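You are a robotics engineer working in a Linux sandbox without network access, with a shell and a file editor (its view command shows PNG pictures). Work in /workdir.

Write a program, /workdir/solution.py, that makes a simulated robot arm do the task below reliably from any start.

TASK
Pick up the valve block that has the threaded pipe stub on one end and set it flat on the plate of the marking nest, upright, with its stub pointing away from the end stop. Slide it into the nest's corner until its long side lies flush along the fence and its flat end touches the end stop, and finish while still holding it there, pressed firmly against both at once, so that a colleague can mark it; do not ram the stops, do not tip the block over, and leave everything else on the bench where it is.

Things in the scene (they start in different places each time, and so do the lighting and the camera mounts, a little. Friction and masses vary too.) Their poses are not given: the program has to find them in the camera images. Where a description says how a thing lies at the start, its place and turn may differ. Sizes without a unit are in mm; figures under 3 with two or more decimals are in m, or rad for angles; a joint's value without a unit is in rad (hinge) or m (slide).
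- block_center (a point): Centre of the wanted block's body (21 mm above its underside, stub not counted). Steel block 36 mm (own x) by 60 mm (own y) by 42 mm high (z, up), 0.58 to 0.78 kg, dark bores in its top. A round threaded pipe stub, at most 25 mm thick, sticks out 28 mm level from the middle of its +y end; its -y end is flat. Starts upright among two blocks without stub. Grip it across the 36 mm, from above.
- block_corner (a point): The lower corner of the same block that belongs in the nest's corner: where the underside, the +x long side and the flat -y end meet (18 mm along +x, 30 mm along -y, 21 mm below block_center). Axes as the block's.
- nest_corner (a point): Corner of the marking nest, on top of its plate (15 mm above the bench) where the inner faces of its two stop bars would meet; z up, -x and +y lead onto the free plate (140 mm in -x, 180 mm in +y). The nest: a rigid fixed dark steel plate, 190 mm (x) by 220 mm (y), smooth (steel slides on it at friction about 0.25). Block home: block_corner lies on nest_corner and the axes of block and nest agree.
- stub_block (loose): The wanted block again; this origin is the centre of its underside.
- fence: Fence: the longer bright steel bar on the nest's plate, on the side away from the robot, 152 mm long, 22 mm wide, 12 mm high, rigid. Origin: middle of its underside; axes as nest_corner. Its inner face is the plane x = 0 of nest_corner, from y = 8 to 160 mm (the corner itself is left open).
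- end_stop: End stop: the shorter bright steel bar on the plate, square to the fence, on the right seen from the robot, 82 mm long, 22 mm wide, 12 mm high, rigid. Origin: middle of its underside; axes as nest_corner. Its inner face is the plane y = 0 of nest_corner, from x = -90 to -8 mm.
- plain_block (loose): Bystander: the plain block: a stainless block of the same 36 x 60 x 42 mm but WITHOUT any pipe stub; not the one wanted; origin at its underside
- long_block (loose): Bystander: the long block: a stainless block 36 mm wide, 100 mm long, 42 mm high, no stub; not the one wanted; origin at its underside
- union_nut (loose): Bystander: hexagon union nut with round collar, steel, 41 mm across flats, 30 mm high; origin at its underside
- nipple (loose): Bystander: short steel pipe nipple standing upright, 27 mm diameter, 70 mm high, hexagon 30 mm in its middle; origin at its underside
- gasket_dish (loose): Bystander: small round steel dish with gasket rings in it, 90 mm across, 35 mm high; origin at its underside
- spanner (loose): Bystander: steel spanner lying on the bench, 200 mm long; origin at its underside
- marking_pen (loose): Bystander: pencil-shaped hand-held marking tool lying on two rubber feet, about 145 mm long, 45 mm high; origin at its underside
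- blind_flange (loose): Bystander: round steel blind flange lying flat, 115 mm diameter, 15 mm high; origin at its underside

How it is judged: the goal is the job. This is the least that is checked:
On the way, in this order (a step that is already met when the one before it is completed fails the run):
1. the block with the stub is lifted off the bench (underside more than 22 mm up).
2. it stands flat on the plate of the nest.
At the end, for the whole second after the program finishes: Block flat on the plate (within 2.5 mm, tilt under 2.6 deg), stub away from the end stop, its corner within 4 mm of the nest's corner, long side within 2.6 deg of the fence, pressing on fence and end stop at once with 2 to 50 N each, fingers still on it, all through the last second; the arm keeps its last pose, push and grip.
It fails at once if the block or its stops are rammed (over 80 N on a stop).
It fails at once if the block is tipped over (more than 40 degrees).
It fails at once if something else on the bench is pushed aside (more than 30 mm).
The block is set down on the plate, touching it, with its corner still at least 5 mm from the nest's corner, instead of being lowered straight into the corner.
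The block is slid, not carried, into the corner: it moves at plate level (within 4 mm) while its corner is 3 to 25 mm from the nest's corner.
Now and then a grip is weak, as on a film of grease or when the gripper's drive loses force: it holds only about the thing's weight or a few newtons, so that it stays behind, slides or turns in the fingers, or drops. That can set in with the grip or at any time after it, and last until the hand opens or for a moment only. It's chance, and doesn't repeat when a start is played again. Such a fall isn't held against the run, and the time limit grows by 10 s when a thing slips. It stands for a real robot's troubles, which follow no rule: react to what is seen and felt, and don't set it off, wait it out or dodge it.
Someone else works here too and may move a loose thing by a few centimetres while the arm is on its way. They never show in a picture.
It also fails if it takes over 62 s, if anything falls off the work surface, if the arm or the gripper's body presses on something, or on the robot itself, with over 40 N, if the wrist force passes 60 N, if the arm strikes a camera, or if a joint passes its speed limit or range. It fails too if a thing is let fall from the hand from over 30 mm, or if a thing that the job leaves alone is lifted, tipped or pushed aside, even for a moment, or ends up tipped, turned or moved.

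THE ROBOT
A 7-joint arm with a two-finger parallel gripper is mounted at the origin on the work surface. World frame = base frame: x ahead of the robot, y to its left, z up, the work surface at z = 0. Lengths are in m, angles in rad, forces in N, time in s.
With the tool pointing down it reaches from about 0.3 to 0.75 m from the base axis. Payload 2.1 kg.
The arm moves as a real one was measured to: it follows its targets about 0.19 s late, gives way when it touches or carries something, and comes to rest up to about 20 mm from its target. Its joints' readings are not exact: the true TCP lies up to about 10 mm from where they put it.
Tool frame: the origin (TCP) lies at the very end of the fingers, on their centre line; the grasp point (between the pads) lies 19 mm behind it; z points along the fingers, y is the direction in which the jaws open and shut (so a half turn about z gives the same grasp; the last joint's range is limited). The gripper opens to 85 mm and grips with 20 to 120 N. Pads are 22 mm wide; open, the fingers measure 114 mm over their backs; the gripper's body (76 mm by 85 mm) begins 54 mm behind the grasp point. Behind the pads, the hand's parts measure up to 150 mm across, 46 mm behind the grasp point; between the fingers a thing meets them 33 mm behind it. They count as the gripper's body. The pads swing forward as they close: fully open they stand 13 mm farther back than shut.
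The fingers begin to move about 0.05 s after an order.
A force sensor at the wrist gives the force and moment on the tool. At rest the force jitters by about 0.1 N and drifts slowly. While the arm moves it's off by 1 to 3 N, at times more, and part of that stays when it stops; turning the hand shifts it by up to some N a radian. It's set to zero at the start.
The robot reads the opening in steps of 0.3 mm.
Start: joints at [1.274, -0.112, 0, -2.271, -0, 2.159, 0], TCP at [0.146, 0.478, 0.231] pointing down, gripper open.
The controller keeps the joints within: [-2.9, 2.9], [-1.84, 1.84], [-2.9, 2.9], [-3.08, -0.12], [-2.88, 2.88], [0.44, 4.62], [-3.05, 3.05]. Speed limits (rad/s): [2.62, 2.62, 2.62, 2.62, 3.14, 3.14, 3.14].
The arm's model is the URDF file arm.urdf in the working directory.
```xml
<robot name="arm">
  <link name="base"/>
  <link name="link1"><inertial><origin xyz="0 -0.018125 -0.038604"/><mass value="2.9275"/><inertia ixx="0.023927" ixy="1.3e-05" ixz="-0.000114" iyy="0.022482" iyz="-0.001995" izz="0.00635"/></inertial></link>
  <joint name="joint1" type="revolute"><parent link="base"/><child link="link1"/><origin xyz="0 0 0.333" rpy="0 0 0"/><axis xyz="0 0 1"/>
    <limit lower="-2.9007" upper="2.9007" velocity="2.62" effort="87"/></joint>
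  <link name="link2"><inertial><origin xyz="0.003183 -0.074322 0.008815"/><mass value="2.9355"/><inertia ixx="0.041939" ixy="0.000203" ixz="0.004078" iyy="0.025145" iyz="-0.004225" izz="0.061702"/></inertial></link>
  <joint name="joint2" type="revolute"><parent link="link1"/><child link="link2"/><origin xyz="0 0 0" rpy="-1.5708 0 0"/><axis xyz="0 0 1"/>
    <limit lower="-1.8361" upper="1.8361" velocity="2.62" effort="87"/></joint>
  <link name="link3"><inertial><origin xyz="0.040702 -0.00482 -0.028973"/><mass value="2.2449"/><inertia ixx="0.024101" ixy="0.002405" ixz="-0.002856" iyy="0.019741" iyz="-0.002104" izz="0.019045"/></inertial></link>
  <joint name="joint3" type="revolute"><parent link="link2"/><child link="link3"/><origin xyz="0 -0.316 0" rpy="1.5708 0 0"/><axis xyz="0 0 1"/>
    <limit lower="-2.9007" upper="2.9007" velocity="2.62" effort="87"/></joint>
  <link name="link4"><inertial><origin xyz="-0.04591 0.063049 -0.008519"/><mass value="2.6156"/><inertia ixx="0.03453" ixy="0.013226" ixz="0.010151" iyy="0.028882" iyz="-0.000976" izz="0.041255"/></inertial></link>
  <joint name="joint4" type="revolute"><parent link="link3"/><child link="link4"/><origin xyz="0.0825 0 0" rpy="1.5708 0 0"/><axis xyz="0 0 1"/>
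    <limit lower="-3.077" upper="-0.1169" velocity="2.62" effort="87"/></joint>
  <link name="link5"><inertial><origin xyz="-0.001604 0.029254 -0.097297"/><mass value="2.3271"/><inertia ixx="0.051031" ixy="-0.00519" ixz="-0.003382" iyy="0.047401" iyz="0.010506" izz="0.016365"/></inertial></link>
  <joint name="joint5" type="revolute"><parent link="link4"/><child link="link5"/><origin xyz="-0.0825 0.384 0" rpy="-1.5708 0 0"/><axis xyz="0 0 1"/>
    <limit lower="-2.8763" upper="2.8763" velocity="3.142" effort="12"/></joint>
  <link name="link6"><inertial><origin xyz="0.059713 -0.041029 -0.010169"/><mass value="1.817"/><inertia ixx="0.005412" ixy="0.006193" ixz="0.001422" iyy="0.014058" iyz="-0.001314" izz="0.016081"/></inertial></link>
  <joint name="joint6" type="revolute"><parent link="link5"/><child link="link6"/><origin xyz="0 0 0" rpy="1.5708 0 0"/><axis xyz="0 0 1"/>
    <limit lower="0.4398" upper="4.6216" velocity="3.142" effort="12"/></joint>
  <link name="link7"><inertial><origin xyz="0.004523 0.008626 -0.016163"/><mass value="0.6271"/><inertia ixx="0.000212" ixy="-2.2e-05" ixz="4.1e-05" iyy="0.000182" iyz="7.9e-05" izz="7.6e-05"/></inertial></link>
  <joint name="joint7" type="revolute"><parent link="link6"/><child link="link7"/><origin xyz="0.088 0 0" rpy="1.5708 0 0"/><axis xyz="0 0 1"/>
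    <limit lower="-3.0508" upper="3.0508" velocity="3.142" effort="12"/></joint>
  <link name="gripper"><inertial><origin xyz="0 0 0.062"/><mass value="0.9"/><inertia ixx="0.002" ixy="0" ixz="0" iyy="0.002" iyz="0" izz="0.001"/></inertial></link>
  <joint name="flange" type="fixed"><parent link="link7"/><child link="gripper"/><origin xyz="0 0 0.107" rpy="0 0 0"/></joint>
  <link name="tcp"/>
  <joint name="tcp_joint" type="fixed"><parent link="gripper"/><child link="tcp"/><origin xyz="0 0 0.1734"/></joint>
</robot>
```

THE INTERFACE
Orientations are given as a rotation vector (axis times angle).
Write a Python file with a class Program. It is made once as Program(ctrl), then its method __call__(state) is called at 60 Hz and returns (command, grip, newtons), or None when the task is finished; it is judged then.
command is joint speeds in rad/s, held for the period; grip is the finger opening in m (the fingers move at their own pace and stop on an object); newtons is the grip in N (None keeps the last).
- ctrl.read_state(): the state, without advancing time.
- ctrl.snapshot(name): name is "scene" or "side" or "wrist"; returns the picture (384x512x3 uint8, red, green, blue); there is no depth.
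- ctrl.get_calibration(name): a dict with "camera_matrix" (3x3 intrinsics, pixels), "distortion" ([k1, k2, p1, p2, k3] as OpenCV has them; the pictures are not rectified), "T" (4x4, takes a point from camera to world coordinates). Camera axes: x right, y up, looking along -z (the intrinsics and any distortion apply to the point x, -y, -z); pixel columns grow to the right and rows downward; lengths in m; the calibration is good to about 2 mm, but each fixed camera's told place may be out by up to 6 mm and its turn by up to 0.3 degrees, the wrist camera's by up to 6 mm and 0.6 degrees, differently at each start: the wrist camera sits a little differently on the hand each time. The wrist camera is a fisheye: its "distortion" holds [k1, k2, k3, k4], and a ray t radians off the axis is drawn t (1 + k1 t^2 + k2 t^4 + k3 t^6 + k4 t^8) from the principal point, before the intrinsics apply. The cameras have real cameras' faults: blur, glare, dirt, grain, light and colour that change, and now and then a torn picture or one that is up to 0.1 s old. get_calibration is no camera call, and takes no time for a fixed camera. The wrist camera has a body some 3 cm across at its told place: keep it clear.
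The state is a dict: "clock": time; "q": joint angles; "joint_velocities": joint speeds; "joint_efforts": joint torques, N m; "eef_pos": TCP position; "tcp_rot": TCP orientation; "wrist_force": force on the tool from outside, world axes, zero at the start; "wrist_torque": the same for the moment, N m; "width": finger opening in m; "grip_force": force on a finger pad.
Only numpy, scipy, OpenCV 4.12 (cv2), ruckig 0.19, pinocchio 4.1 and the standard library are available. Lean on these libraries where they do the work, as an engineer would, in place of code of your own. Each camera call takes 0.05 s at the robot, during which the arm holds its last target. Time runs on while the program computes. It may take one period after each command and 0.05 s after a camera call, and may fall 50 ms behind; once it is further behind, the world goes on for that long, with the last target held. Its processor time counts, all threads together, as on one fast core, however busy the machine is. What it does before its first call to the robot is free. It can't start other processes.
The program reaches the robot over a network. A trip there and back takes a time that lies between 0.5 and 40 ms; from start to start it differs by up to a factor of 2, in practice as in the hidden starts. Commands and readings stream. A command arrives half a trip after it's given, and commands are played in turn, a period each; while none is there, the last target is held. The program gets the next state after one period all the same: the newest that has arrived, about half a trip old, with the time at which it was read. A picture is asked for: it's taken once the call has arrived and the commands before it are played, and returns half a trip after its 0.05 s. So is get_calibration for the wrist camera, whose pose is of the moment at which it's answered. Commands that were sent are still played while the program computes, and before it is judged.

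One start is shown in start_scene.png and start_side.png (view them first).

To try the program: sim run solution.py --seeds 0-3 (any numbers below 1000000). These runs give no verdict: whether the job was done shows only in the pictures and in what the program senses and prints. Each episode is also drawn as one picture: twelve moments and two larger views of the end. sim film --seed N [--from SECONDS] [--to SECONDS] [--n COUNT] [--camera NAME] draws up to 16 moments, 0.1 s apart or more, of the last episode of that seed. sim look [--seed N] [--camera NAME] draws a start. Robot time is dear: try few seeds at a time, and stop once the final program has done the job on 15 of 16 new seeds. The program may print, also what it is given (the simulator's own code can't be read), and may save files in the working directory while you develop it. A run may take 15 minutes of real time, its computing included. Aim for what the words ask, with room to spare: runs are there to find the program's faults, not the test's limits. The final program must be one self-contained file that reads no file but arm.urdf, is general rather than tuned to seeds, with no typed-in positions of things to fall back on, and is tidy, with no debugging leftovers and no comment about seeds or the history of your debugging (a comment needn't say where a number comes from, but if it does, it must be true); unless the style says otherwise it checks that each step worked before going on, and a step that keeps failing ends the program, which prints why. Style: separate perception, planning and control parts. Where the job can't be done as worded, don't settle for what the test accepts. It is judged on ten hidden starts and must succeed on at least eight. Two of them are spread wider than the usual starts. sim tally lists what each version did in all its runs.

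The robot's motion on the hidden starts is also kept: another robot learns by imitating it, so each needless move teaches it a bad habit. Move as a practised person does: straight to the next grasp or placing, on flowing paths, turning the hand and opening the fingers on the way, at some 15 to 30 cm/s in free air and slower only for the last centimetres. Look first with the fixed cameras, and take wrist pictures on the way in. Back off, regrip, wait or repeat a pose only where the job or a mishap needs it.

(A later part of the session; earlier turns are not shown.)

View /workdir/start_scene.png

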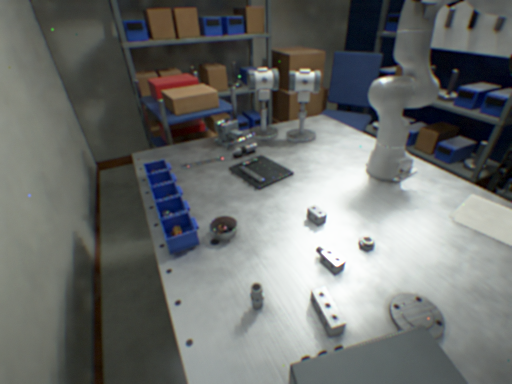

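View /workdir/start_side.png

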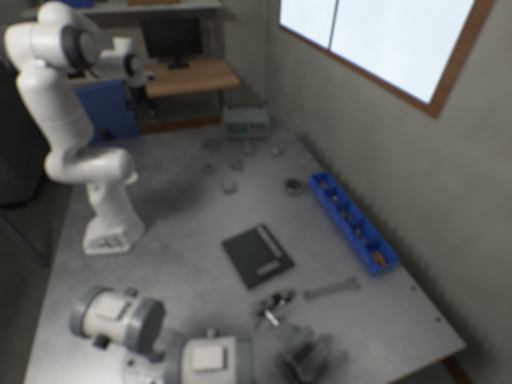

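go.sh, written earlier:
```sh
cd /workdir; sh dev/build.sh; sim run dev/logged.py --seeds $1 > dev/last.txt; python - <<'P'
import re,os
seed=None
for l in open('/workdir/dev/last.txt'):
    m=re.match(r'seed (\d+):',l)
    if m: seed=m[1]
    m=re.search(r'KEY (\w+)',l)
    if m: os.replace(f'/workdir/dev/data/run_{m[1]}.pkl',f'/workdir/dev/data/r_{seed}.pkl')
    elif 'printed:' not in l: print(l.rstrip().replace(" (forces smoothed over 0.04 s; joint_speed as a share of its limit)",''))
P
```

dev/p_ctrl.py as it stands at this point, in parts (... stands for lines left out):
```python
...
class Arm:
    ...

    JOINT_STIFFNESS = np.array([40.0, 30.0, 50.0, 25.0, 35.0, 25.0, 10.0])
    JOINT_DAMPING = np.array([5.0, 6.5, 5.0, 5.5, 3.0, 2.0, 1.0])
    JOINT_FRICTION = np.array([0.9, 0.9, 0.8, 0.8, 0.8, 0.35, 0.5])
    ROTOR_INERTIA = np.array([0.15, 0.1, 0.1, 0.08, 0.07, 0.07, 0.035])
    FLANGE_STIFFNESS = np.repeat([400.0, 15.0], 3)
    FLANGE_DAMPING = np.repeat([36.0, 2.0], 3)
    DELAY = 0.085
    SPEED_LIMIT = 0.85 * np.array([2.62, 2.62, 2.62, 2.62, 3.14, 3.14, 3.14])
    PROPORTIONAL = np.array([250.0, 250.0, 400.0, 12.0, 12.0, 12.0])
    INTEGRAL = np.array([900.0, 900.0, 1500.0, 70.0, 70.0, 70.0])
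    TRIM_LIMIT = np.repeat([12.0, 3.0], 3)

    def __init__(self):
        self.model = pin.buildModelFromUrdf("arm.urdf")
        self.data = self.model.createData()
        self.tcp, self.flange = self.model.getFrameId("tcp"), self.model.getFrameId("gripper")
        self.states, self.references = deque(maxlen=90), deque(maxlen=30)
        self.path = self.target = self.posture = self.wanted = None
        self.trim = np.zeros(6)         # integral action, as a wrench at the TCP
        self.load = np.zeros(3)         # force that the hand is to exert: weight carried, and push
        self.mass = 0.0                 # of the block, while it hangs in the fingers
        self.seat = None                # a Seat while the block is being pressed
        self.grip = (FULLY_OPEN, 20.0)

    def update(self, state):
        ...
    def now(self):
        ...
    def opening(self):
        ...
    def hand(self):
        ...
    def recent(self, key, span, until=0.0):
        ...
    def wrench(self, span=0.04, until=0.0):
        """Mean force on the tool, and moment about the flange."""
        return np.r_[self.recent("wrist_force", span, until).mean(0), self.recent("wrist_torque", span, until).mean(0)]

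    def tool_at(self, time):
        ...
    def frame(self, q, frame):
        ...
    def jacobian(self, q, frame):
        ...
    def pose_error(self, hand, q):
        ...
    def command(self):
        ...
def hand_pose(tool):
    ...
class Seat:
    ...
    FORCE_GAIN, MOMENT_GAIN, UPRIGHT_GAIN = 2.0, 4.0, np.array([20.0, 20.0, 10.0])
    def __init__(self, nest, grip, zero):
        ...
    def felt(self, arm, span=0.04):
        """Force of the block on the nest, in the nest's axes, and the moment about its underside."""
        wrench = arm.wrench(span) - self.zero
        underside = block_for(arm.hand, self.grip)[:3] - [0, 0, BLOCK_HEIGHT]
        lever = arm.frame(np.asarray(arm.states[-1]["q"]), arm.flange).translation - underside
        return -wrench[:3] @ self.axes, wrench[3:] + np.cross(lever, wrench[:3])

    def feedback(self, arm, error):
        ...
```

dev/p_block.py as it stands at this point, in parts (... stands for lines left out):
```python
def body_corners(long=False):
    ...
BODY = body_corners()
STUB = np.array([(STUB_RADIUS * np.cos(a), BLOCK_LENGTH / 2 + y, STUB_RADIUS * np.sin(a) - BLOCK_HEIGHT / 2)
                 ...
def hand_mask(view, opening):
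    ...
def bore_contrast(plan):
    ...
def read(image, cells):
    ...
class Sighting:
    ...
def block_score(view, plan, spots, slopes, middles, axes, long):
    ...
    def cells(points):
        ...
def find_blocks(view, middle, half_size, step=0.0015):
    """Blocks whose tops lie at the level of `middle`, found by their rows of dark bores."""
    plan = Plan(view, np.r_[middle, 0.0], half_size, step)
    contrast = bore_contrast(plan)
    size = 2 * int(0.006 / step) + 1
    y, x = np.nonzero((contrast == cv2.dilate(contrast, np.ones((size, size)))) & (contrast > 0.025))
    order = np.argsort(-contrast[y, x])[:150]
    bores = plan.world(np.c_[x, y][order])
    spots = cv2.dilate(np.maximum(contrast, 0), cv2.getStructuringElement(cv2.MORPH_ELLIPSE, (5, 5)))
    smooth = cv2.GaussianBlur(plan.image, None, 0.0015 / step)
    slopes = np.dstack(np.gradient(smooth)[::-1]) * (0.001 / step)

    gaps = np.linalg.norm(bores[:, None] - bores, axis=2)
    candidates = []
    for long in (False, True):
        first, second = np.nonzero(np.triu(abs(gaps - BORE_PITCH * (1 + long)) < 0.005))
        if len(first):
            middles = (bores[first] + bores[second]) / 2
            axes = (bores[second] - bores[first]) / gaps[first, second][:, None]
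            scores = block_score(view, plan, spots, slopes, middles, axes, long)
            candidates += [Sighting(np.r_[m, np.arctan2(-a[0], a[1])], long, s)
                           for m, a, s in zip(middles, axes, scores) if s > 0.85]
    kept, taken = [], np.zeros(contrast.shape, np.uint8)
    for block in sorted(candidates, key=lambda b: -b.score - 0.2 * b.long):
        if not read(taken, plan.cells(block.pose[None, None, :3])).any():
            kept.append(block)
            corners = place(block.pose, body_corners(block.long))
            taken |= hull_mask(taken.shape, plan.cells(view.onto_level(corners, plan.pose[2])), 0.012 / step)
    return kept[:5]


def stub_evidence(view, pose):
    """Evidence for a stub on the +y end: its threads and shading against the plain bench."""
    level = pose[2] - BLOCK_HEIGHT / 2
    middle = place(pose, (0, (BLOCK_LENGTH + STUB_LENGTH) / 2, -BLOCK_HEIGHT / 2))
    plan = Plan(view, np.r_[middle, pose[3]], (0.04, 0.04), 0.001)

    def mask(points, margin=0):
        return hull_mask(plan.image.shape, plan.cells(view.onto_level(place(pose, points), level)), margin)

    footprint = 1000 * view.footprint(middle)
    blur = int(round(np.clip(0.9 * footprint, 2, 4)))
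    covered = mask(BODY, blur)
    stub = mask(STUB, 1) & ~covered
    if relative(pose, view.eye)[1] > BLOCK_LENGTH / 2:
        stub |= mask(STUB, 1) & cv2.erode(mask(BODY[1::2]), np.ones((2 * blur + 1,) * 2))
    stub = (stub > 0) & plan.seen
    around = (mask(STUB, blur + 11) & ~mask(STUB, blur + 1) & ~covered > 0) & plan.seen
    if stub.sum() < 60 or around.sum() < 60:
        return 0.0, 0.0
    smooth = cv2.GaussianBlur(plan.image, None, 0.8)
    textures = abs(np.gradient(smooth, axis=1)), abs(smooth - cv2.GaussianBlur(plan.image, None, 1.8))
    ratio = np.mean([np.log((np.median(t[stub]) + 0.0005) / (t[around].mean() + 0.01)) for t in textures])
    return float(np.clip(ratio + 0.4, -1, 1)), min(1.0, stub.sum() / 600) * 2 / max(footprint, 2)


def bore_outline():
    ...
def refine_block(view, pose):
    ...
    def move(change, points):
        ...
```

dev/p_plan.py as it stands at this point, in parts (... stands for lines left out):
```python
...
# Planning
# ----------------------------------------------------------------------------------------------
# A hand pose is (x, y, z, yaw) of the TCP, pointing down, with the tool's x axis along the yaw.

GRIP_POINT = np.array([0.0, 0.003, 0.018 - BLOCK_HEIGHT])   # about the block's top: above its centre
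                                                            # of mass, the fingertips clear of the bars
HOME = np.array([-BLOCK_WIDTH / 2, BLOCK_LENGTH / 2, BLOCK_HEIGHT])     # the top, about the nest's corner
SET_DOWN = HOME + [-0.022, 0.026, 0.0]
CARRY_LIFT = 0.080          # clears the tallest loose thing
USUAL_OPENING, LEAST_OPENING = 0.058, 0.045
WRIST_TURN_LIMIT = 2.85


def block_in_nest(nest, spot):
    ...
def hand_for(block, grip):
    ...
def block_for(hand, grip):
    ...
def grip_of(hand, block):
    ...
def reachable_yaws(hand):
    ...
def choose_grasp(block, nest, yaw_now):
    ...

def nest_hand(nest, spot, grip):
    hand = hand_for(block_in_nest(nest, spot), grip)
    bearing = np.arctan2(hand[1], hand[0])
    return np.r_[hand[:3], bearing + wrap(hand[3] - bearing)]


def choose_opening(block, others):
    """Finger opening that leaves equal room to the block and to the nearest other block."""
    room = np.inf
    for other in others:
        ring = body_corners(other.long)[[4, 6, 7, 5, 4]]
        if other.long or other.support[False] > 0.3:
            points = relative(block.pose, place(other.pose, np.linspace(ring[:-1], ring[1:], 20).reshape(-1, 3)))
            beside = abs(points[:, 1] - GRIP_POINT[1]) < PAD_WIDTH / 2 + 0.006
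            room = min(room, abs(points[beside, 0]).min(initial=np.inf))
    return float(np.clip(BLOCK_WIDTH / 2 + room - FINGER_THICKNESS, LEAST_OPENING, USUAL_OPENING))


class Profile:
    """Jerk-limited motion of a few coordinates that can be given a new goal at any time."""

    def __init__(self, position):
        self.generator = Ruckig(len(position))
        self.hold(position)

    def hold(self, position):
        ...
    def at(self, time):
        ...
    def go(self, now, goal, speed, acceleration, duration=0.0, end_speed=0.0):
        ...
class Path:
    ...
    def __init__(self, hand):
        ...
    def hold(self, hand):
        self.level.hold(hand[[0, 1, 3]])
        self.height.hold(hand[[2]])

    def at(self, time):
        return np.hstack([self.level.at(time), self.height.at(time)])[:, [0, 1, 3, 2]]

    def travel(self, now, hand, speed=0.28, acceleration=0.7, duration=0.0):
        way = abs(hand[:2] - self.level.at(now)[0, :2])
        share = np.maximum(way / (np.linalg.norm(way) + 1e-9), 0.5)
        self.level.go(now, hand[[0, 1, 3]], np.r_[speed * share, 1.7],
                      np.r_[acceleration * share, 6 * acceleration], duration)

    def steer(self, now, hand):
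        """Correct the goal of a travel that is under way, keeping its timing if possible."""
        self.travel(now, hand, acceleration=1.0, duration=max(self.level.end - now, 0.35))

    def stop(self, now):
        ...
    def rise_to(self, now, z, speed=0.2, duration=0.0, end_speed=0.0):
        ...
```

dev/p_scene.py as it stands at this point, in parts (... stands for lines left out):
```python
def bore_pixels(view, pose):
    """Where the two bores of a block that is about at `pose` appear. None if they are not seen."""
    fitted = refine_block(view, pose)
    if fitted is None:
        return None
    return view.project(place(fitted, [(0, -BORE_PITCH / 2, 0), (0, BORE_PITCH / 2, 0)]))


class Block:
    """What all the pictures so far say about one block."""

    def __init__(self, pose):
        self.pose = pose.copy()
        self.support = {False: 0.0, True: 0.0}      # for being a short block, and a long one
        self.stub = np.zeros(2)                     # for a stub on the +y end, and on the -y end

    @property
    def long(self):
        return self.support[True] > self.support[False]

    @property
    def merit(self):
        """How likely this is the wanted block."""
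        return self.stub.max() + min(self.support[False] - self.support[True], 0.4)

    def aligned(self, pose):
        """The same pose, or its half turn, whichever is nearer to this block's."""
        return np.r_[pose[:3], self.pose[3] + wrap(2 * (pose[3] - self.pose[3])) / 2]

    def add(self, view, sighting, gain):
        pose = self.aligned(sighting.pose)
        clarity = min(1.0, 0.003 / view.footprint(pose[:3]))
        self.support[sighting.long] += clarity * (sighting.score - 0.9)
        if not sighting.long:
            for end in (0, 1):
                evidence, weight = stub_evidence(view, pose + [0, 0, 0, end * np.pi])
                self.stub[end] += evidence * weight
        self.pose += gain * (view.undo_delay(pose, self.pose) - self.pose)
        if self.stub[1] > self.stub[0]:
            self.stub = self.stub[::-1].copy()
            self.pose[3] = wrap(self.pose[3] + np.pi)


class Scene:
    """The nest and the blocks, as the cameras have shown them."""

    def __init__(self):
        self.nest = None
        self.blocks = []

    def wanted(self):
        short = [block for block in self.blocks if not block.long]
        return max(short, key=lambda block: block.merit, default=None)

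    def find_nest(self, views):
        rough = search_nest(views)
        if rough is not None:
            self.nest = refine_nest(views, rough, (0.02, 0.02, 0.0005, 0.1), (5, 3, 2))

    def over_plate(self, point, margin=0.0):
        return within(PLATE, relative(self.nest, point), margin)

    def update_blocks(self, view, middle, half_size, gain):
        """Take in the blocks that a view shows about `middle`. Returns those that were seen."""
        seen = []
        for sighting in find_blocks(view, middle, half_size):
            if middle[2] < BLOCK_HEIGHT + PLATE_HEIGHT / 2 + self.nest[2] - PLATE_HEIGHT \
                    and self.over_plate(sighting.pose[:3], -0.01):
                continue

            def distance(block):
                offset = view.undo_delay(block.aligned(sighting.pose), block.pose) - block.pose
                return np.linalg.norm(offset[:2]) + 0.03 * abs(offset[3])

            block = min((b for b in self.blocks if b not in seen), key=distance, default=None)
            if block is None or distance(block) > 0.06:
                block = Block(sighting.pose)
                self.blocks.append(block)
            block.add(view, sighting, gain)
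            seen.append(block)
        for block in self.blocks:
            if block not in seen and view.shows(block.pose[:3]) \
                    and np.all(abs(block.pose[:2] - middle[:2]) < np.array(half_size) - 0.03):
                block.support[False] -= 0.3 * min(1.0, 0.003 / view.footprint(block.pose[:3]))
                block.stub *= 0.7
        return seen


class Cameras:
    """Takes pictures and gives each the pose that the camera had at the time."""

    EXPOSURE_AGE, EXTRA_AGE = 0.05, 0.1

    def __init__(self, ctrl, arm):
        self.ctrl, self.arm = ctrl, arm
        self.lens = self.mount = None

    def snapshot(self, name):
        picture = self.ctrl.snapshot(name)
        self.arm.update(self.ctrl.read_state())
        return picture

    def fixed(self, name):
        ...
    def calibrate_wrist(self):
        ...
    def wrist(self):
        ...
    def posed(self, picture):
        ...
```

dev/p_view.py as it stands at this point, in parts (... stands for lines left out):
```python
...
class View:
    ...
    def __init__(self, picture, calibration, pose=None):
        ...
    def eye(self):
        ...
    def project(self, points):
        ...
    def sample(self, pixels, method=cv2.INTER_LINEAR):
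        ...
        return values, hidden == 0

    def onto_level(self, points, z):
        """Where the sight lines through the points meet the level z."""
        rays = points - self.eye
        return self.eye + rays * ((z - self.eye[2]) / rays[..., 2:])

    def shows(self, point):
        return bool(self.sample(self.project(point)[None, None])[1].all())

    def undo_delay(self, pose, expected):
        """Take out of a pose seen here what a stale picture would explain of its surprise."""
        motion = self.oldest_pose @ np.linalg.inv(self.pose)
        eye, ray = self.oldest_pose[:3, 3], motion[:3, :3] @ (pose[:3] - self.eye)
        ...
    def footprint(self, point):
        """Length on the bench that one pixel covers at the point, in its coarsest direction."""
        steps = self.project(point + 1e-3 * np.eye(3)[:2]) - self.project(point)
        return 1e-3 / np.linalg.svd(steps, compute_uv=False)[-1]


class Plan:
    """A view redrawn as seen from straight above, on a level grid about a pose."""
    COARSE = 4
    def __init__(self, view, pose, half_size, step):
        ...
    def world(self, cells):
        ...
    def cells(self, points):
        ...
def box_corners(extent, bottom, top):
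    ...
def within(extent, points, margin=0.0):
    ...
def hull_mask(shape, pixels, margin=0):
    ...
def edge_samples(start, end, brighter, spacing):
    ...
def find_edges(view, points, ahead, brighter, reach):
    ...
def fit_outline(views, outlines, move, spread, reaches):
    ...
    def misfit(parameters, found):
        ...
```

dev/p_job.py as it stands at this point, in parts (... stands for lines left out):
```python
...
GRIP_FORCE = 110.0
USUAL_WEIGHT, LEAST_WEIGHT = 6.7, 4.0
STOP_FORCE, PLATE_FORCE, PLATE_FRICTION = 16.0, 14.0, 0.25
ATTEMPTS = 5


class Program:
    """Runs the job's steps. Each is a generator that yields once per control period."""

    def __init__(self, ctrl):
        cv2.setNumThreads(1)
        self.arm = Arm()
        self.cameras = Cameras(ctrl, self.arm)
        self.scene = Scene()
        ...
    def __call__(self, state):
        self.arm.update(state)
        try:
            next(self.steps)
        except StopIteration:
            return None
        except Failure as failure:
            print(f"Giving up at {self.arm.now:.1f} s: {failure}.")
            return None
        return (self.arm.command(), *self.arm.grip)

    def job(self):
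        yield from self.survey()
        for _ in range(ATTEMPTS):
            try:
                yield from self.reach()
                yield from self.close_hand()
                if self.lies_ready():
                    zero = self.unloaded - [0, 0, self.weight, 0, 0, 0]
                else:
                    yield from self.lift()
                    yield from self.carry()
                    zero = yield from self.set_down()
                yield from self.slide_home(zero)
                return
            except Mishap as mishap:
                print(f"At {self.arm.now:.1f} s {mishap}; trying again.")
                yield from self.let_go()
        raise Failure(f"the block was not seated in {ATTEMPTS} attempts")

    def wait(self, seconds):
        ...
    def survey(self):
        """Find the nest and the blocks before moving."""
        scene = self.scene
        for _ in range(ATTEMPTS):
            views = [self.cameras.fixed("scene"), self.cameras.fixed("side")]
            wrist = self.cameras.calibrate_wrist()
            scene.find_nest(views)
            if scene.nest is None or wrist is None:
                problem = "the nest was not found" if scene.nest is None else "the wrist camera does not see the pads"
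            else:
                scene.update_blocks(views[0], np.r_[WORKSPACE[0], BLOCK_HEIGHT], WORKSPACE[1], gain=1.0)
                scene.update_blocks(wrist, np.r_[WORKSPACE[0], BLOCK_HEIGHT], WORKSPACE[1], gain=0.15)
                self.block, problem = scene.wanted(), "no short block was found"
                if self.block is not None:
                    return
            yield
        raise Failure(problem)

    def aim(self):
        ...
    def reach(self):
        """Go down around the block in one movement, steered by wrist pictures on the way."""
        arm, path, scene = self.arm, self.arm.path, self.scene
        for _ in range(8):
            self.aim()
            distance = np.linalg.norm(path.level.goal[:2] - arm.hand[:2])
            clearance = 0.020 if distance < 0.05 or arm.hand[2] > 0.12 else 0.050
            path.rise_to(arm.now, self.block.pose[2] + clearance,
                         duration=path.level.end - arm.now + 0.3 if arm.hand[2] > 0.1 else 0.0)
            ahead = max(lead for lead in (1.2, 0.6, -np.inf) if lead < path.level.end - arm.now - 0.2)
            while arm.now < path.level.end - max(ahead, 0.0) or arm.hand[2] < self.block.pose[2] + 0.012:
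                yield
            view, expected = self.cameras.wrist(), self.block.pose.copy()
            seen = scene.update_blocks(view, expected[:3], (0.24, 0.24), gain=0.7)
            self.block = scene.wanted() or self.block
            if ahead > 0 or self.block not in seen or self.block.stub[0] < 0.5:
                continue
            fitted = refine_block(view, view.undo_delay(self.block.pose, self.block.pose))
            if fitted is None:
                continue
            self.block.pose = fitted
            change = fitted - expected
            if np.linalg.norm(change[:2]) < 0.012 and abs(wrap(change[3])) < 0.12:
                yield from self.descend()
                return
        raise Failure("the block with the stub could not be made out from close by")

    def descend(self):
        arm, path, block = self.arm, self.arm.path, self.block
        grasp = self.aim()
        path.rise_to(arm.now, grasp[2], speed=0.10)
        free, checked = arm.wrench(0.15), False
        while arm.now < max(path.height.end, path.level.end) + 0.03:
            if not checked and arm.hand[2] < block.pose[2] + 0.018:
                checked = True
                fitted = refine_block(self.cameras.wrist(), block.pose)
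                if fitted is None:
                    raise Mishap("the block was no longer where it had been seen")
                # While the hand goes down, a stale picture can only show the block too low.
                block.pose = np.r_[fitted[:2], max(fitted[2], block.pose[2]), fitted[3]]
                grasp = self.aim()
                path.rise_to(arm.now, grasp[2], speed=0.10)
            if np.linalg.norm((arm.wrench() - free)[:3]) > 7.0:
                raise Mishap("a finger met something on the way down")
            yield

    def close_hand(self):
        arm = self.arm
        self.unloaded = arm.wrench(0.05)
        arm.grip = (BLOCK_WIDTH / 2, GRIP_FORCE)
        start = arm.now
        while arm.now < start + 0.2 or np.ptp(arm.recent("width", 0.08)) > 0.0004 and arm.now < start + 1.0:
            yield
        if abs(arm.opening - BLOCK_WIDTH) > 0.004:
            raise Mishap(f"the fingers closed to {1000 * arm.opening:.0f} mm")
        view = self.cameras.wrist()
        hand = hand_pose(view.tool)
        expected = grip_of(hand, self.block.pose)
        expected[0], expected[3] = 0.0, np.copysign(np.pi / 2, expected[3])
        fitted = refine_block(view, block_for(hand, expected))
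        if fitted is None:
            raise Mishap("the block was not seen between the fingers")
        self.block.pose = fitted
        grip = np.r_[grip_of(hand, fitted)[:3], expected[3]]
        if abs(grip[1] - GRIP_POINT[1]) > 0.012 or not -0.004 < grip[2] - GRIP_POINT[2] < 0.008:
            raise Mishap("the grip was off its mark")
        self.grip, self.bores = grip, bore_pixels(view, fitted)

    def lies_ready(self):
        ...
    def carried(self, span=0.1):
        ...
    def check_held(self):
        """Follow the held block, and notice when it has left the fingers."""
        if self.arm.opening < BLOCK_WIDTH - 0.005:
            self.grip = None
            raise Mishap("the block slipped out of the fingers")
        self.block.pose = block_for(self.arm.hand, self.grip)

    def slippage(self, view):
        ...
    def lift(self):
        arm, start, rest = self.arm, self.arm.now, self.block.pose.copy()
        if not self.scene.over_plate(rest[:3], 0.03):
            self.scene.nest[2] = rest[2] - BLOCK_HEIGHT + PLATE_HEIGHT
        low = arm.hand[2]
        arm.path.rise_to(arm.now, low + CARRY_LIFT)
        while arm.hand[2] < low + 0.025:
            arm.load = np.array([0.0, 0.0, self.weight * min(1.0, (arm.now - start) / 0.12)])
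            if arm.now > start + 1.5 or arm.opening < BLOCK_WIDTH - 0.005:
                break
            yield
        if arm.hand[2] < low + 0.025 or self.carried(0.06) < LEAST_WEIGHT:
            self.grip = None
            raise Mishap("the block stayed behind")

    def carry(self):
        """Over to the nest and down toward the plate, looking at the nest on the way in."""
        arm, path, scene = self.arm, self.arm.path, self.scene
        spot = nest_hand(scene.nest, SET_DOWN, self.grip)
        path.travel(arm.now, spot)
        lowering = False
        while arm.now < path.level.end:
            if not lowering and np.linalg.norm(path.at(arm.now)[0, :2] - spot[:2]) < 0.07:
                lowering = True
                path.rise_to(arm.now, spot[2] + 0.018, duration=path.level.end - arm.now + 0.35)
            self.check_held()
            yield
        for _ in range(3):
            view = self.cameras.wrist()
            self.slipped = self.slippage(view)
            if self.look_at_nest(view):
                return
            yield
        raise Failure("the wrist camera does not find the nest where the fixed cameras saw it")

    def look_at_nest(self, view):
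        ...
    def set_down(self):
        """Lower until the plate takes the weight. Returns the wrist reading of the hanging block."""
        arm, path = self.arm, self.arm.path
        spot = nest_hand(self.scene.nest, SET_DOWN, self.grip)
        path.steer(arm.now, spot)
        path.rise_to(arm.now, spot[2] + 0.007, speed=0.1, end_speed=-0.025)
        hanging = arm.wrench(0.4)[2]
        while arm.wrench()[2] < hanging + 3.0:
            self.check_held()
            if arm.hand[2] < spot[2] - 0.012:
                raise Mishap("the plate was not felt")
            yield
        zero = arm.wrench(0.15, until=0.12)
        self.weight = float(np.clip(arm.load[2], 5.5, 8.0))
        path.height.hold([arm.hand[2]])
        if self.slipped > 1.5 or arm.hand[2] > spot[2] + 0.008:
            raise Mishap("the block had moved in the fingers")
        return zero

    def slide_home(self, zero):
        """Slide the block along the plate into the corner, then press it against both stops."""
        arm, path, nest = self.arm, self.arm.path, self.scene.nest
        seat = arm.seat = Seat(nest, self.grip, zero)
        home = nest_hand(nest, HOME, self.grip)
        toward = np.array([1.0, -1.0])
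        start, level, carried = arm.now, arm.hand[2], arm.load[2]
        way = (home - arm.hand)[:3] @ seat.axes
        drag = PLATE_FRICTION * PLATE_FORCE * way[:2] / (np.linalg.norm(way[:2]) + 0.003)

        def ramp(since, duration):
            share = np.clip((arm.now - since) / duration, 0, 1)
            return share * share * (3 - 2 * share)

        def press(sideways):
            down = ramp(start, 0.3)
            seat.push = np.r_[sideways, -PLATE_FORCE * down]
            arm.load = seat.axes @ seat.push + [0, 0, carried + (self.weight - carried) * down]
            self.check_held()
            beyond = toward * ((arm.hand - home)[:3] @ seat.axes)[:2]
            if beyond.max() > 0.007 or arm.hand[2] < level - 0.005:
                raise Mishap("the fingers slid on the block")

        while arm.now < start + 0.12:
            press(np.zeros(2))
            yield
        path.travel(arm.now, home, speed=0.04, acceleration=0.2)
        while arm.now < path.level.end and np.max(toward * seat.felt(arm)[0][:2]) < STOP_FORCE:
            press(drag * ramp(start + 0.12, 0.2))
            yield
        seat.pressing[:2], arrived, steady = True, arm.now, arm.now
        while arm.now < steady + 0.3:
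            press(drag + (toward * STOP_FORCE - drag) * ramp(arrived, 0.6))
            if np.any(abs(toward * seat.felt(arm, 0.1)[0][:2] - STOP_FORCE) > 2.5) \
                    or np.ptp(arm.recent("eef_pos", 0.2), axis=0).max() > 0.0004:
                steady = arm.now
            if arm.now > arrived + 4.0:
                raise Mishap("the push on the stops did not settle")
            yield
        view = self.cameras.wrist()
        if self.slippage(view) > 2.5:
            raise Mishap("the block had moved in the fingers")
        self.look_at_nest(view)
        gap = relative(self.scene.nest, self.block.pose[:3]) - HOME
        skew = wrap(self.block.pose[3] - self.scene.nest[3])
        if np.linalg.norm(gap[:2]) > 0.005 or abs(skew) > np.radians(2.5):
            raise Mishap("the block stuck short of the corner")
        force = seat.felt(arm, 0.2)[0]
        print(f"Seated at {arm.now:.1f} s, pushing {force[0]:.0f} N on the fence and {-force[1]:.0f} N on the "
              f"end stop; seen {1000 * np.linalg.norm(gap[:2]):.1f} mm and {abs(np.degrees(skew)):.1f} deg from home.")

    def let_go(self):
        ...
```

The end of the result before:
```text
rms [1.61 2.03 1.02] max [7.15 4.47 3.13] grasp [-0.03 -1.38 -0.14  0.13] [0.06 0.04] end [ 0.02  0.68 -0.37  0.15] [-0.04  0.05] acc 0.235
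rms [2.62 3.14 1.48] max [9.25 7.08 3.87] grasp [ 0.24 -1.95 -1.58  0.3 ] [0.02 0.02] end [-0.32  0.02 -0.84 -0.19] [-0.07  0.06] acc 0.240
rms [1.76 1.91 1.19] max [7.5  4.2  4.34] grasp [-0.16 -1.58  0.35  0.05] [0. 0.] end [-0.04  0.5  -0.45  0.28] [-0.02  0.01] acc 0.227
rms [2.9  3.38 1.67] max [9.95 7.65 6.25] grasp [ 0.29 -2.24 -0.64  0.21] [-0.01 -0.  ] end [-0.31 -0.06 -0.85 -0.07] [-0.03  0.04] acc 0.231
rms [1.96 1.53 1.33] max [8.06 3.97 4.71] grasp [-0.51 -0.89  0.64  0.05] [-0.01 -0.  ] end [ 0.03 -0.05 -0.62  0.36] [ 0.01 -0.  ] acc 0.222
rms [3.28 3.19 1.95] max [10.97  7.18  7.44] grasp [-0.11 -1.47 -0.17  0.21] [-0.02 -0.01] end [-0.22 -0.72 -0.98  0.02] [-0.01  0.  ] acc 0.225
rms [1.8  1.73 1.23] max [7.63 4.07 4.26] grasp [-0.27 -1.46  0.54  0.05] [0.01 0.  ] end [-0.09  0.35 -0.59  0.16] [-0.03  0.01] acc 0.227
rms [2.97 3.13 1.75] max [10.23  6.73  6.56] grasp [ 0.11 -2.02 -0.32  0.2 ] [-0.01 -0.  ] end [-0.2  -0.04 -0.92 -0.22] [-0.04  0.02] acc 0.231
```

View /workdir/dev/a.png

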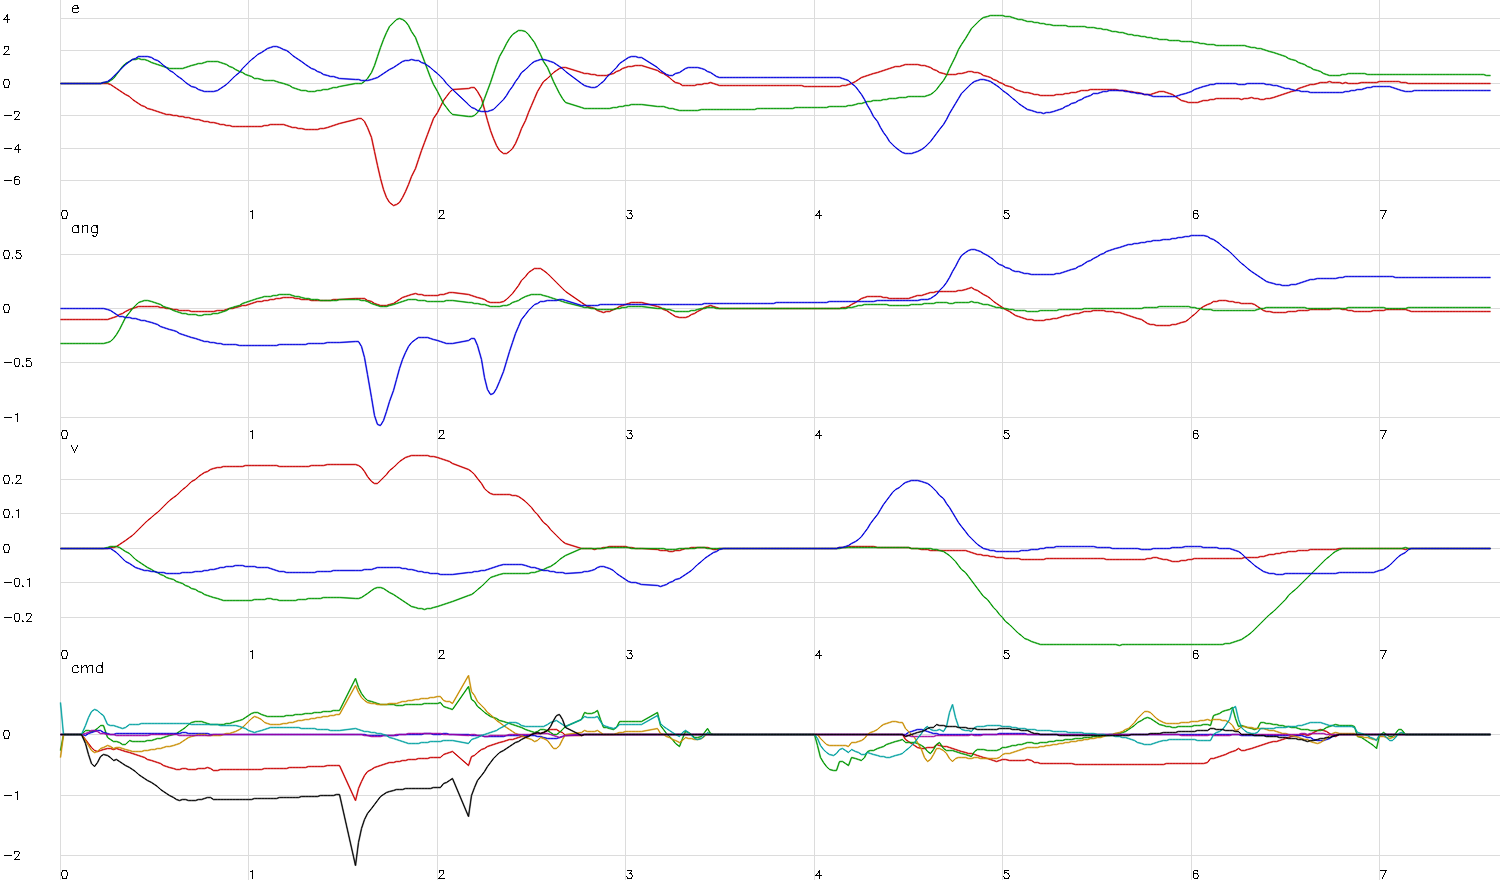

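```bash
cd /workdir/dev; python - <<'E'
def sub(f,*pairs):
    s=open(f).read()
    for a,b in pairs:
        assert a in s,(f,a); s=s.replace(a,b)
    open(f,'w').write(s)
sub('p_ctrl.py',("[250.0, 250.0, 400.0, 12.0, 12.0, 12.0]","[150.0, 150.0, 200.0, 12.0, 12.0, 12.0]"),
 ("[900.0, 900.0, 1500.0, 70.0, 70.0, 70.0]","[700.0, 700.0, 900.0, 80.0, 80.0, 80.0]"),("DELAY = 0.085","DELAY = 0.09"),
 ('''self.tcp, self.flange = self.model.getFrameId("tcp"), self.model.getFrameId("gripper")''','''self.tcp, self.flange, self.sensor = map(self.model.getFrameId, ("tcp", "gripper", "link7"))'''),
 ("moment about the flange","moment about the last joint"),('["q"]), arm.flange).translation','["q"]), arm.sensor).translation'))
sub('p_block.py',("if s > 0.85]","if s > 0.55]"),("return kept[:5]","return kept[:6]"))
sub('p_plan.py',("speed=0.28, acceleration=0.7","speed=0.28, acceleration=0.55"),("acceleration=1.0, duration=max(self.level.end - now, 0.35)","acceleration=0.7, duration=max(self.level.end - now, 0.35)"),
 ("SET_DOWN = HOME + [-0.022, 0.026, 0.0]","SET_DOWN = HOME + [-0.022, 0.028, 0.0]\nSET_DOWN_RANGE = HOME + [-0.040, 0.023, 0.0], HOME + [-0.015, 0.045, 0.0]"),
 ("def choose_opening(block, others):","def choose_opening(block, others, widest):"),("LEAST_OPENING, USUAL_OPENING))","LEAST_OPENING, widest))"),
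 ("        if other.long or other.support[False] > 0.3:","        if max(other.support.values()) > 0.3:"))
s=open('p_scene.py').read()
a=s.index("class Block:"); b=s.index("class Cameras:")
s=s[:a]+'''class Block:
    """What all the pictures so far say about one block."""

    def __init__(self, pose):
        self.pose = pose.copy()
        self.support = {False: 0.0, True: 0.0}      # for being a short block, and a long one
        self.stub = np.zeros(2)                     # for a stub on the +y end, and on the -y end

    @property
    def long(self):
        return self.support[True] > self.support[False]

    @property
    def merit(self):
        """How likely this is the wanted block."""
        return self.stub[0] + 2 * min(self.support[False] - self.support[True], 0.5)

    def aligned(self, pose):
        """The same pose, or its half turn, whichever is nearer to this block's."""
        return np.r_[pose[:3], self.pose[3] + wrap(2 * (pose[3] - self.pose[3])) / 2]

    def distance(self, view, sighting):
        offset = view.undo_delay(self.aligned(sighting.pose), self.pose) - self.pose
        return np.linalg.norm(offset[:2]) + 0.03 * abs(offset[3])

    def add(self, view, sighting, gain):
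        pose = self.aligned(sighting.pose)
        self.support[sighting.long] += view.clarity(pose[:3]) * max(sighting.score - 0.9, 0.0)
        if not sighting.long:
            trust = min(1.0, self.support[False] / 0.2)
            evidence = [stub_evidence(view, pose + [0, 0, 0, half_turn]) for half_turn in (0, np.pi)]
            self.stub = np.clip(self.stub + trust * np.array(evidence), -2, 2)
        self.pose += gain * (view.undo_delay(pose, self.pose) - self.pose)
        self.pose[2] = pose[2]
        if self.stub[1] > self.stub[0]:
            self.stub = self.stub[::-1].copy()
            self.pose[3] = wrap(self.pose[3] + np.pi)

    def doubt(self, share):
        self.support = {long: (1 - share) * support for long, support in self.support.items()}
        self.stub *= 1 - share


class Scene:
    """The nest and the blocks, as the cameras have shown them."""

    def __init__(self):
        self.nest = None
        self.blocks = []

    def wanted(self):
        return max(self.blocks, key=lambda block: block.merit, default=None)

    def find_nest(self, views):
        rough = search_nest(views)
        if rough is not None:
            self.nest = refine_nest(views, rough, (0.02, 0.02, 0.0005, 0.1), (5, 3, 2))

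    def ground(self, point):
        """Height of the bench, or of the nest's plate, under a point."""
        return self.nest[2] - (0.0 if within(PLATE, relative(self.nest, point)) else PLATE_HEIGHT)

    def update_blocks(self, view, middle, half_size, gain):
        """Take in the blocks that a view shows about `middle`. Returns those that were seen."""
        seen = []
        for sighting in find_blocks(view, middle, half_size):
            # Glare can wipe out a block's edges; from close by, two true bores prove as much.
            if sighting.score < 1.2 and not sighting.long and view.footprint(sighting.pose[:3]) < 0.0018 \\
                    and refine_block(view, sighting.pose) is not None:
                sighting.score = 1.2
            sure = sighting.score > 0.95
            near = [(b.distance(view, sighting), b) for b in self.blocks if b not in seen]
            distance, block = min(near, key=lambda pair: pair[0], default=(np.inf, None))
            if distance > (0.06 if sure else 0.02):
                if not sure:
                    continue
                block = Block(sighting.pose)
                self.blocks.append(block)
            block.add(view, sighting, gain)
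            seen.append(block)
        for block in self.blocks:
            searched = np.all(abs(block.pose[:2] - middle[:2]) < np.array(half_size) - 0.03)
            if block not in seen and searched and view.shows(place(block.pose, BODY[4:])):
                block.doubt(0.6 * view.clarity(block.pose[:3]) ** 2)
        return seen


'''+s[b:]
open('p_scene.py','w').write(s)
sub('p_view.py',('''    def shows(self, point):
        return bool(self.sample(self.project(point)[None, None])[1].all())''','''    def shows(self, points):
        return bool(self.sample(self.project(points)[None])[1].all())'''),
 ('''compute_uv=False)[-1]
''','''compute_uv=False)[-1]

    def clarity(self, point):
        return min(1.0, 0.003 / self.footprint(point))
'''))
sub('p_block.py',("return 0.0, 0.0","return 0.0"),("return float(np.clip(ratio + 0.4, -1, 1)), min(","return np.clip(ratio + 0.4, -1, 1) * min("))
E
cat > p_job.py <<'E'
# ----------------------------------------------------------------------------------------------
# The job
# ----------------------------------------------------------------------------------------------

GRIP_FORCE = 110.0
USUAL_WEIGHT, LEAST_WEIGHT = 6.7, 4.0
STOP_FORCE, PLATE_FORCE, PLATE_FRICTION = 16.0, 14.0, 0.25
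ATTEMPTS = 5


def smoothstep(share):
    share = np.clip(share, 0.0, 1.0)
    return share * share * (3 - 2 * share)


class Program:
    """Runs the job's steps. Each is a generator that yields once per control period."""

    def __init__(self, ctrl):
        cv2.setNumThreads(1)
        self.arm = Arm()
        self.cameras = Cameras(ctrl, self.arm)
        self.scene = Scene()
        self.block = None           # the wanted block
        self.grip = None            # the hand's pose in the frame of the held block
        self.bores = None           # where the held block's bores appeared when it was gripped
        self.slipped = 0.0          # how many pixels they have moved since
        self.unloaded = None        # wrist reading of the empty hand
        self.weight = USUAL_WEIGHT
        self.widest = USUAL_OPENING
        self.steps = self.job()

    def __call__(self, state):
        self.arm.update(state)
        try:
            next(self.steps)
        except StopIteration:
            return None
        except Failure as failure:
            print(f"Giving up at {self.arm.now:.1f} s: {failure}.")
            return None
        return (self.arm.command(), *self.arm.grip)

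    def job(self):
        yield from self.survey()
        for attempt in range(ATTEMPTS):
            try:
                if attempt:
                    yield from self.let_go()
                yield from self.reach(look_first=attempt > 0)
                yield from self.descend()
                yield from self.close_hand()
                if can_slide_home(self.block.pose, self.scene.nest):
                    zero = self.unloaded - [0, 0, self.weight, 0, 0, 0]
                else:
                    yield from self.lift()
                    yield from self.carry()
                    zero = yield from self.set_down()
                yield from self.slide_home(zero)
                self.inspect()
                return
            except Mishap as mishap:
                print(f"At {self.arm.now:.1f} s {mishap}.")
        raise Failure(f"the block was not seated in {ATTEMPTS} attempts")

    def wait_until(self, time):
        while self.arm.now < time:
            yield

    def survey(self):
        """Find the nest and the blocks before moving."""
        scene, middle = self.scene, np.r_[WORKSPACE[0], BLOCK_HEIGHT]
        for _ in range(ATTEMPTS):
            views = [self.cameras.fixed("scene"), self.cameras.fixed("side")]
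            wrist = self.cameras.calibrate_wrist()
            scene.find_nest(views)
            if scene.nest is None:
                problem = "the nest was not found"
            elif wrist is None:
                problem = "the wrist camera does not show the finger pads"
            else:
                scene.update_blocks(views[0], middle, WORKSPACE[1], gain=1.0)
                scene.update_blocks(wrist, middle, WORKSPACE[1], gain=0.15)
                self.block = scene.wanted()
                problem = "no block was found" if self.block is None else None
            yield
            if problem is None:
                return
        raise Failure(problem)

    def grasp(self):
        """The hand pose that grips the wanted block; also opens the fingers to suit it."""
        position, velocity, _ = self.arm.path.at(self.arm.now)
        others = [block for block in self.scene.blocks if block is not self.block]
        self.arm.grip = (choose_opening(self.block, others, self.widest), GRIP_FORCE)
        return choose_grasp(self.block.pose, self.scene.nest, position[3] + 0.3 * velocity[3])

    def reach(self, look_first):
        """Bring the open hand over the block, steered by wrist pictures taken on the way."""
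        scene, arrived = self.scene, look_first
        for look in range(9):
            if look or not look_first:
                arrived = yield from self.fly()
            view = self.cameras.wrist()
            seen = scene.update_blocks(view, self.block.pose[:3], (0.24, 0.24), gain=1.0 if arrived else 0.7)
            block = self.block = scene.wanted()
            sure = block in seen and not block.long and block.stub[0] > max(0.5, block.stub[1] + 0.5)
            fitted = refine_block(view, block.pose) if arrived and sure else None
            if fitted is not None:
                block.pose = fitted
                if straddles(self.arm.hand, self.grasp(), self.arm.grip[0]):
                    return
        raise Failure("the block with the stub could not be made out from close by")

    def fly(self):
        """Head for the grasp until the next picture is due. Returns whether the hand has arrived."""
        arm, path, top = self.arm, self.arm.path, self.block.pose[2]
        grasp = self.grasp()
        far = np.linalg.norm(grasp[:2] - arm.hand[:2]) > 0.06
        if arm.hand[2] < top + (0.035 if far else 0.012):
            path.stop(arm.now)
            path.rise_to(arm.now, top + (0.050 if far else 0.025))
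            yield from self.wait_until(path.height.end - 0.1)
        path.steer(arm.now, grasp)
        remaining = path.level.end - arm.now
        if arm.hand[2] > top + 0.055:
            path.rise_to(arm.now, top + 0.020, duration=remaining + 0.3)
        early = max(lead for lead in (1.2, 0.6, 0.0) if lead < remaining - 0.2)
        yield from self.wait_until(path.level.end - early)
        return early == 0.0

    def descend(self):
        """Lower the fingers around the block, with a last look just above it."""
        arm, path, block = self.arm, self.arm.path, self.block

        def aim():
            grasp = self.grasp()
            path.steer(arm.now, grasp)
            path.rise_to(arm.now, grasp[2], speed=0.10)

        aim()
        free, look_due = arm.wrench(0.15), arm.hand[2] > block.pose[2] + 0.018
        while arm.now < max(path.height.end, path.level.end) + 0.03:
            yield
            if look_due and arm.hand[2] < block.pose[2] + 0.014:
                look_due = False
                fitted = refine_block(self.cameras.wrist(), block.pose)
                if fitted is None:
                    raise Mishap("the block was no longer where it had been seen")
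                # While the hand goes down, a stale picture can only show the block too low.
                block.pose = np.r_[fitted[:2], max(fitted[2], block.pose[2]), fitted[3]]
                aim()
            if np.linalg.norm((arm.wrench() - free)[:3]) > 7.0:
                self.widest = LEAST_OPENING
                raise Mishap("a finger met something on the way down")

    def close_hand(self):
        """Grip, and measure how the block sits between the fingers."""
        arm, start = self.arm, self.arm.now
        arm.grip = (BLOCK_WIDTH / 2, GRIP_FORCE)
        yield from self.wait_until(start + 0.1)
        self.unloaded = arm.wrench(0.08)
        while arm.now < start + 0.2 or np.ptp(arm.recent("width", 0.06)) > 0.0004 and arm.now < start + 1.0:
            yield
        if abs(arm.opening - BLOCK_WIDTH) > 0.005:
            raise Mishap(f"the fingers closed to {1000 * arm.opening:.0f} mm")
        view = self.cameras.wrist()
        hand = hand_pose(view.tool)
        expected = grip_of(hand, self.block.pose)
        expected[0], expected[3] = 0.0, np.copysign(np.pi / 2, expected[3])
        fitted = refine_block(view, block_for(hand, expected))
        if fitted is None:
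            raise Mishap("the block was not seen between the fingers")
        self.block.pose = fitted
        grip = np.r_[grip_of(hand, fitted)[:3], expected[3]]
        if abs(grip[1] - GRIP_POINT[1]) > 0.012 or not -0.005 < grip[2] - GRIP_POINT[2] < 0.008:
            raise Mishap("the grip was off its mark")
        self.grip, self.bores = grip, bore_pixels(view, fitted)

    def check_held(self):
        """Follow the held block, and notice when it has left the fingers."""
        if self.arm.opening < BLOCK_WIDTH - 0.005:
            self.grip = None
            raise Mishap("the block slipped out of the fingers")
        self.block.pose = block_for(self.arm.hand, self.grip)

    def lift(self):
        """Start upward, and go on once the block's weight is felt."""
        arm, start, low, rest = self.arm, self.arm.now, self.arm.hand[2], self.block.pose
        if not within(PLATE, relative(self.scene.nest, rest[:3]), 0.04):
            self.scene.nest[2] = rest[2] - BLOCK_HEIGHT + PLATE_HEIGHT
        arm.path.rise_to(arm.now, low + CARRY_LIFT)
        arm.mass = self.weight / 9.81
        while arm.hand[2] < low + 0.025 and arm.now < start + 1.5 and arm.opening > BLOCK_WIDTH - 0.005:
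            arm.load = np.array([0.0, 0.0, self.weight * smoothstep((arm.now - start) / 0.12)])
            yield
        if arm.hand[2] < low + 0.025 or self.unloaded[2] - arm.wrench(0.06)[2] < LEAST_WEIGHT:
            self.grip = None
            raise Mishap("the block stayed behind")

    def carry(self):
        """Over to the nest and down toward the plate, looking at the nest on the way in."""
        arm, path = self.arm, self.arm.path
        spot = nest_hand(self.scene.nest, SET_DOWN, self.grip)
        path.travel(arm.now, spot)
        lowering = False
        while arm.now < path.level.end:
            if not lowering and np.linalg.norm(path.at(arm.now)[0, :2] - spot[:2]) < 0.07:
                lowering = True
                path.rise_to(arm.now, spot[2] + 0.018, duration=path.level.end - arm.now + 0.3)
            self.check_held()
            yield
        for _ in range(3):
            if self.look_at_nest():
                return
            yield
        raise Failure("the wrist camera does not find the nest where the fixed cameras saw it")

    def look_at_nest(self):
        """One wrist picture for the nest's pose and for any slip of the held block."""
        view = self.cameras.wrist()
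        held = block_for(hand_pose(view.tool), self.grip)
        bores = bore_pixels(view, held)
        self.slipped = np.inf if bores is None else np.linalg.norm(bores - self.bores, axis=1).max()
        for part in (BODY, STUB):
            view.hidden |= hull_mask(view.hidden.shape, view.project(place(held, part)), 2)
        nest = refine_nest([view], self.scene.nest, (0.015, 0.015, 0.001, 0.04), (12, 6, 3, 2))
        if nest is not None:
            self.scene.nest = nest
        return nest is not None

    def set_down(self):
        """Lower until the plate takes the weight. Returns the wrist reading of the hanging block."""
        arm, path, nest = self.arm, self.arm.path, self.scene.nest
        below = relative(nest, block_for(path.at(arm.now)[0], self.grip)[:3])
        spot = nest_hand(nest, np.clip(below, *SET_DOWN_RANGE), self.grip)
        path.steer(arm.now, spot)
        path.rise_to(arm.now, spot[2] + 0.007, speed=0.1, end_speed=-0.025)
        hanging = arm.wrench(0.4)[2]
        while arm.wrench()[2] < hanging + 3.0:
            self.check_held()
            if arm.hand[2] < spot[2] - 0.012:
                raise Mishap("the plate was not felt")
            yield
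        zero = arm.wrench(0.15, until=0.08)
        self.weight = float(np.clip(self.unloaded[2] - zero[2], 5.6, 7.8))
        arm.mass = 0.0
        path.height.hold([arm.hand[2]])
        if self.slipped > 1.2 or arm.hand[2] > spot[2] + 0.008:
            raise Mishap("the block had moved in the fingers")
        return zero

    def slide_home(self, zero):
        """Slide the block along the plate into the corner, then press it against both stops."""
        arm, path, nest = self.arm, self.arm.path, self.scene.nest
        seat = arm.seat = Seat(nest, self.grip, zero)
        home, toward = nest_hand(nest, HOME, self.grip), np.array([1.0, -1.0])
        start, level = arm.now, arm.hand[2]
        way = ((home - arm.hand)[:3] @ seat.axes)[:2]
        drag = PLATE_FRICTION * PLATE_FORCE * way / (np.linalg.norm(way) + 0.003)

        def press(sideways):
            seat.push = np.r_[sideways, -PLATE_FORCE * smoothstep((arm.now - start) / 0.3)]
            arm.load = seat.axes @ seat.push + [0, 0, self.weight]
            self.check_held()
            beyond = toward * ((arm.hand - home)[:3] @ seat.axes)[:2]
            if beyond.max() > 0.007 or arm.hand[2] < level - 0.005:
                raise Mishap("the fingers slid on the block")

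        path.travel(arm.now, home, speed=0.05, acceleration=0.15)
        while arm.now < path.level.end - 0.1 and np.max(toward * seat.felt(arm)[0][:2]) < STOP_FORCE:
            press(drag * smoothstep((arm.now - start) / 0.3))
            yield
        seat.pressing[:2], arrived, steady = True, arm.now, arm.now
        while arm.now < steady + 0.3:
            press(drag + (toward * STOP_FORCE - drag) * smoothstep((arm.now - arrived) / 0.6))
            if np.any(abs(toward * seat.felt(arm, 0.1)[0][:2] - STOP_FORCE) > 2.5) \
                    or np.ptp(arm.recent("eef_pos", 0.2), axis=0).max() > 0.0004:
                steady = arm.now
            if arm.now > arrived + 4.0:
                raise Mishap("the push on the stops did not settle")
            yield

    def inspect(self):
        """See that the pressed block is in the corner and still sits as it was gripped."""
        arm = self.arm
        self.look_at_nest()
        if self.slipped > 2.5:
            raise Mishap("the block had moved in the fingers")
        gap = np.linalg.norm((relative(self.scene.nest, self.block.pose[:3]) - HOME)[:2])
        skew = abs(np.degrees(wrap(self.block.pose[3] - self.scene.nest[3])))
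        if gap > 0.005 or skew > 2.5:
            raise Mishap("the block stuck short of the corner")
        force = arm.seat.felt(arm, 0.2)[0]
        print(f"Seated at {arm.now:.1f} s, pushing {force[0]:.0f} N toward the fence and {-force[1]:.0f} N "
              f"toward the end stop; seen {1000 * gap:.1f} mm and {skew:.1f} deg from home.")

    def let_go(self):
        """After a mishap: stop, take the push off, open, and expect the block where it last was."""
        arm, start = self.arm, self.arm.now
        load, trim = arm.load, arm.trim
        if arm.seat is None:
            arm.path.stop(start)
        else:
            arm.path.hold(arm.hand)
        arm.seat, arm.mass = None, 0.0
        while arm.now < start + 0.25:
            left = 1 - smoothstep((arm.now - start) / 0.2)
            arm.load, arm.trim = left * load, left * trim
            if self.grip is None or left == 0:
                arm.grip = (self.widest, GRIP_FORCE)
            yield
        self.grip = None
        yield from self.wait_until(max(start + 0.45, arm.path.level.end + 0.1, arm.path.height.end + 0.1))
        self.block.pose[2] = self.scene.ground(self.block.pose[:3]) + BLOCK_HEIGHT
E
python - <<'E'
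s=open('p_plan.py').read()
s=s.replace('''class Profile:''','''def straddles(hand, grasp, opening):
    """Whether the open hand can go straight down from `hand` to `grasp`."""
    along, across, _ = relative(grasp, hand[:3])
    skew = abs(hand[3] - grasp[3])
    return abs(along) < 0.02 and abs(across) + PAD_WIDTH / 2 * skew < (opening - BLOCK_WIDTH) / 2 - 0.002 and skew < 0.2


def can_slide_home(block, nest):
    """Whether a block stands on the free plate, turned so that it can be slid into the corner."""
    x, y, z = relative(nest, block[:3]) - HOME
    return -0.08 < x < 0.006 and -0.006 < y < 0.09 and abs(z) < 0.007 and abs(wrap(block[3] - nest[3])) < 0.1


class Profile:''')
s=s.replace('''        """Correct the goal of a travel that is under way, keeping its timing if possible."""
        self.travel(now, hand, acceleration=0.7,''','''        """Travel to a corrected goal, keeping the timing of any travel under way if possible."""
        self.travel(now, hand, acceleration=0.7 if now < self.level.end else 0.55,
                   ''')
open('p_plan.py','w').write(s)
E
sh go.sh 1-4
```

```text
seed 1: ran (12.09 s, 0.28 s of it while the program computed)
  peaks: {'wrist_N': 26.16, 'joint_speed': 0.39}
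    Seated at 10.7 s, pushing 17 N toward the fence and 18 N toward the end stop; seen 2.8 mm and 0.1 deg from home.
seed 2: ran (14.07 s, 0.28 s of it while the program computed)
  peaks: {'wrist_N': 29.23, 'joint_speed': 0.27}; upsets: ['stub_block was moved 19 mm at 2.2 s']
    Seated at 12.7 s, pushing 17 N toward the fence and 17 N toward the end stop; seen 4.5 mm and 0.1 deg from home.
seed 3: ran (13.93 s, 0.23 s of it while the program computed)
  peaks: {'wrist_N': 28.1, 'joint_speed': 0.37}; upsets: ['stub_block was moved 25 mm at 1.7 s']
    Seated at 12.6 s, pushing 17 N toward the fence and 17 N toward the end stop; seen 1.4 mm and 0.1 deg from home.
seed 4: ran (11.29 s, 0.25 s of it while the program computed)
  peaks: {'wrist_N': 26.05, 'joint_speed': 0.6}
    Seated at 9.9 s, pushing 17 N toward the fence and 18 N toward the end stop; seen 2.2 mm and 0.5 deg from home.
seed 1 drawn, picture: /workdir/pics/film_28_1.png
seed 2 drawn, picture: /workdir/pics/film_28_2.png
seed 3 drawn, picture: /workdir/pics/film_28_3.png
seed 4 drawn, picture: /workdir/pics/film_28_4.png
4 run
```

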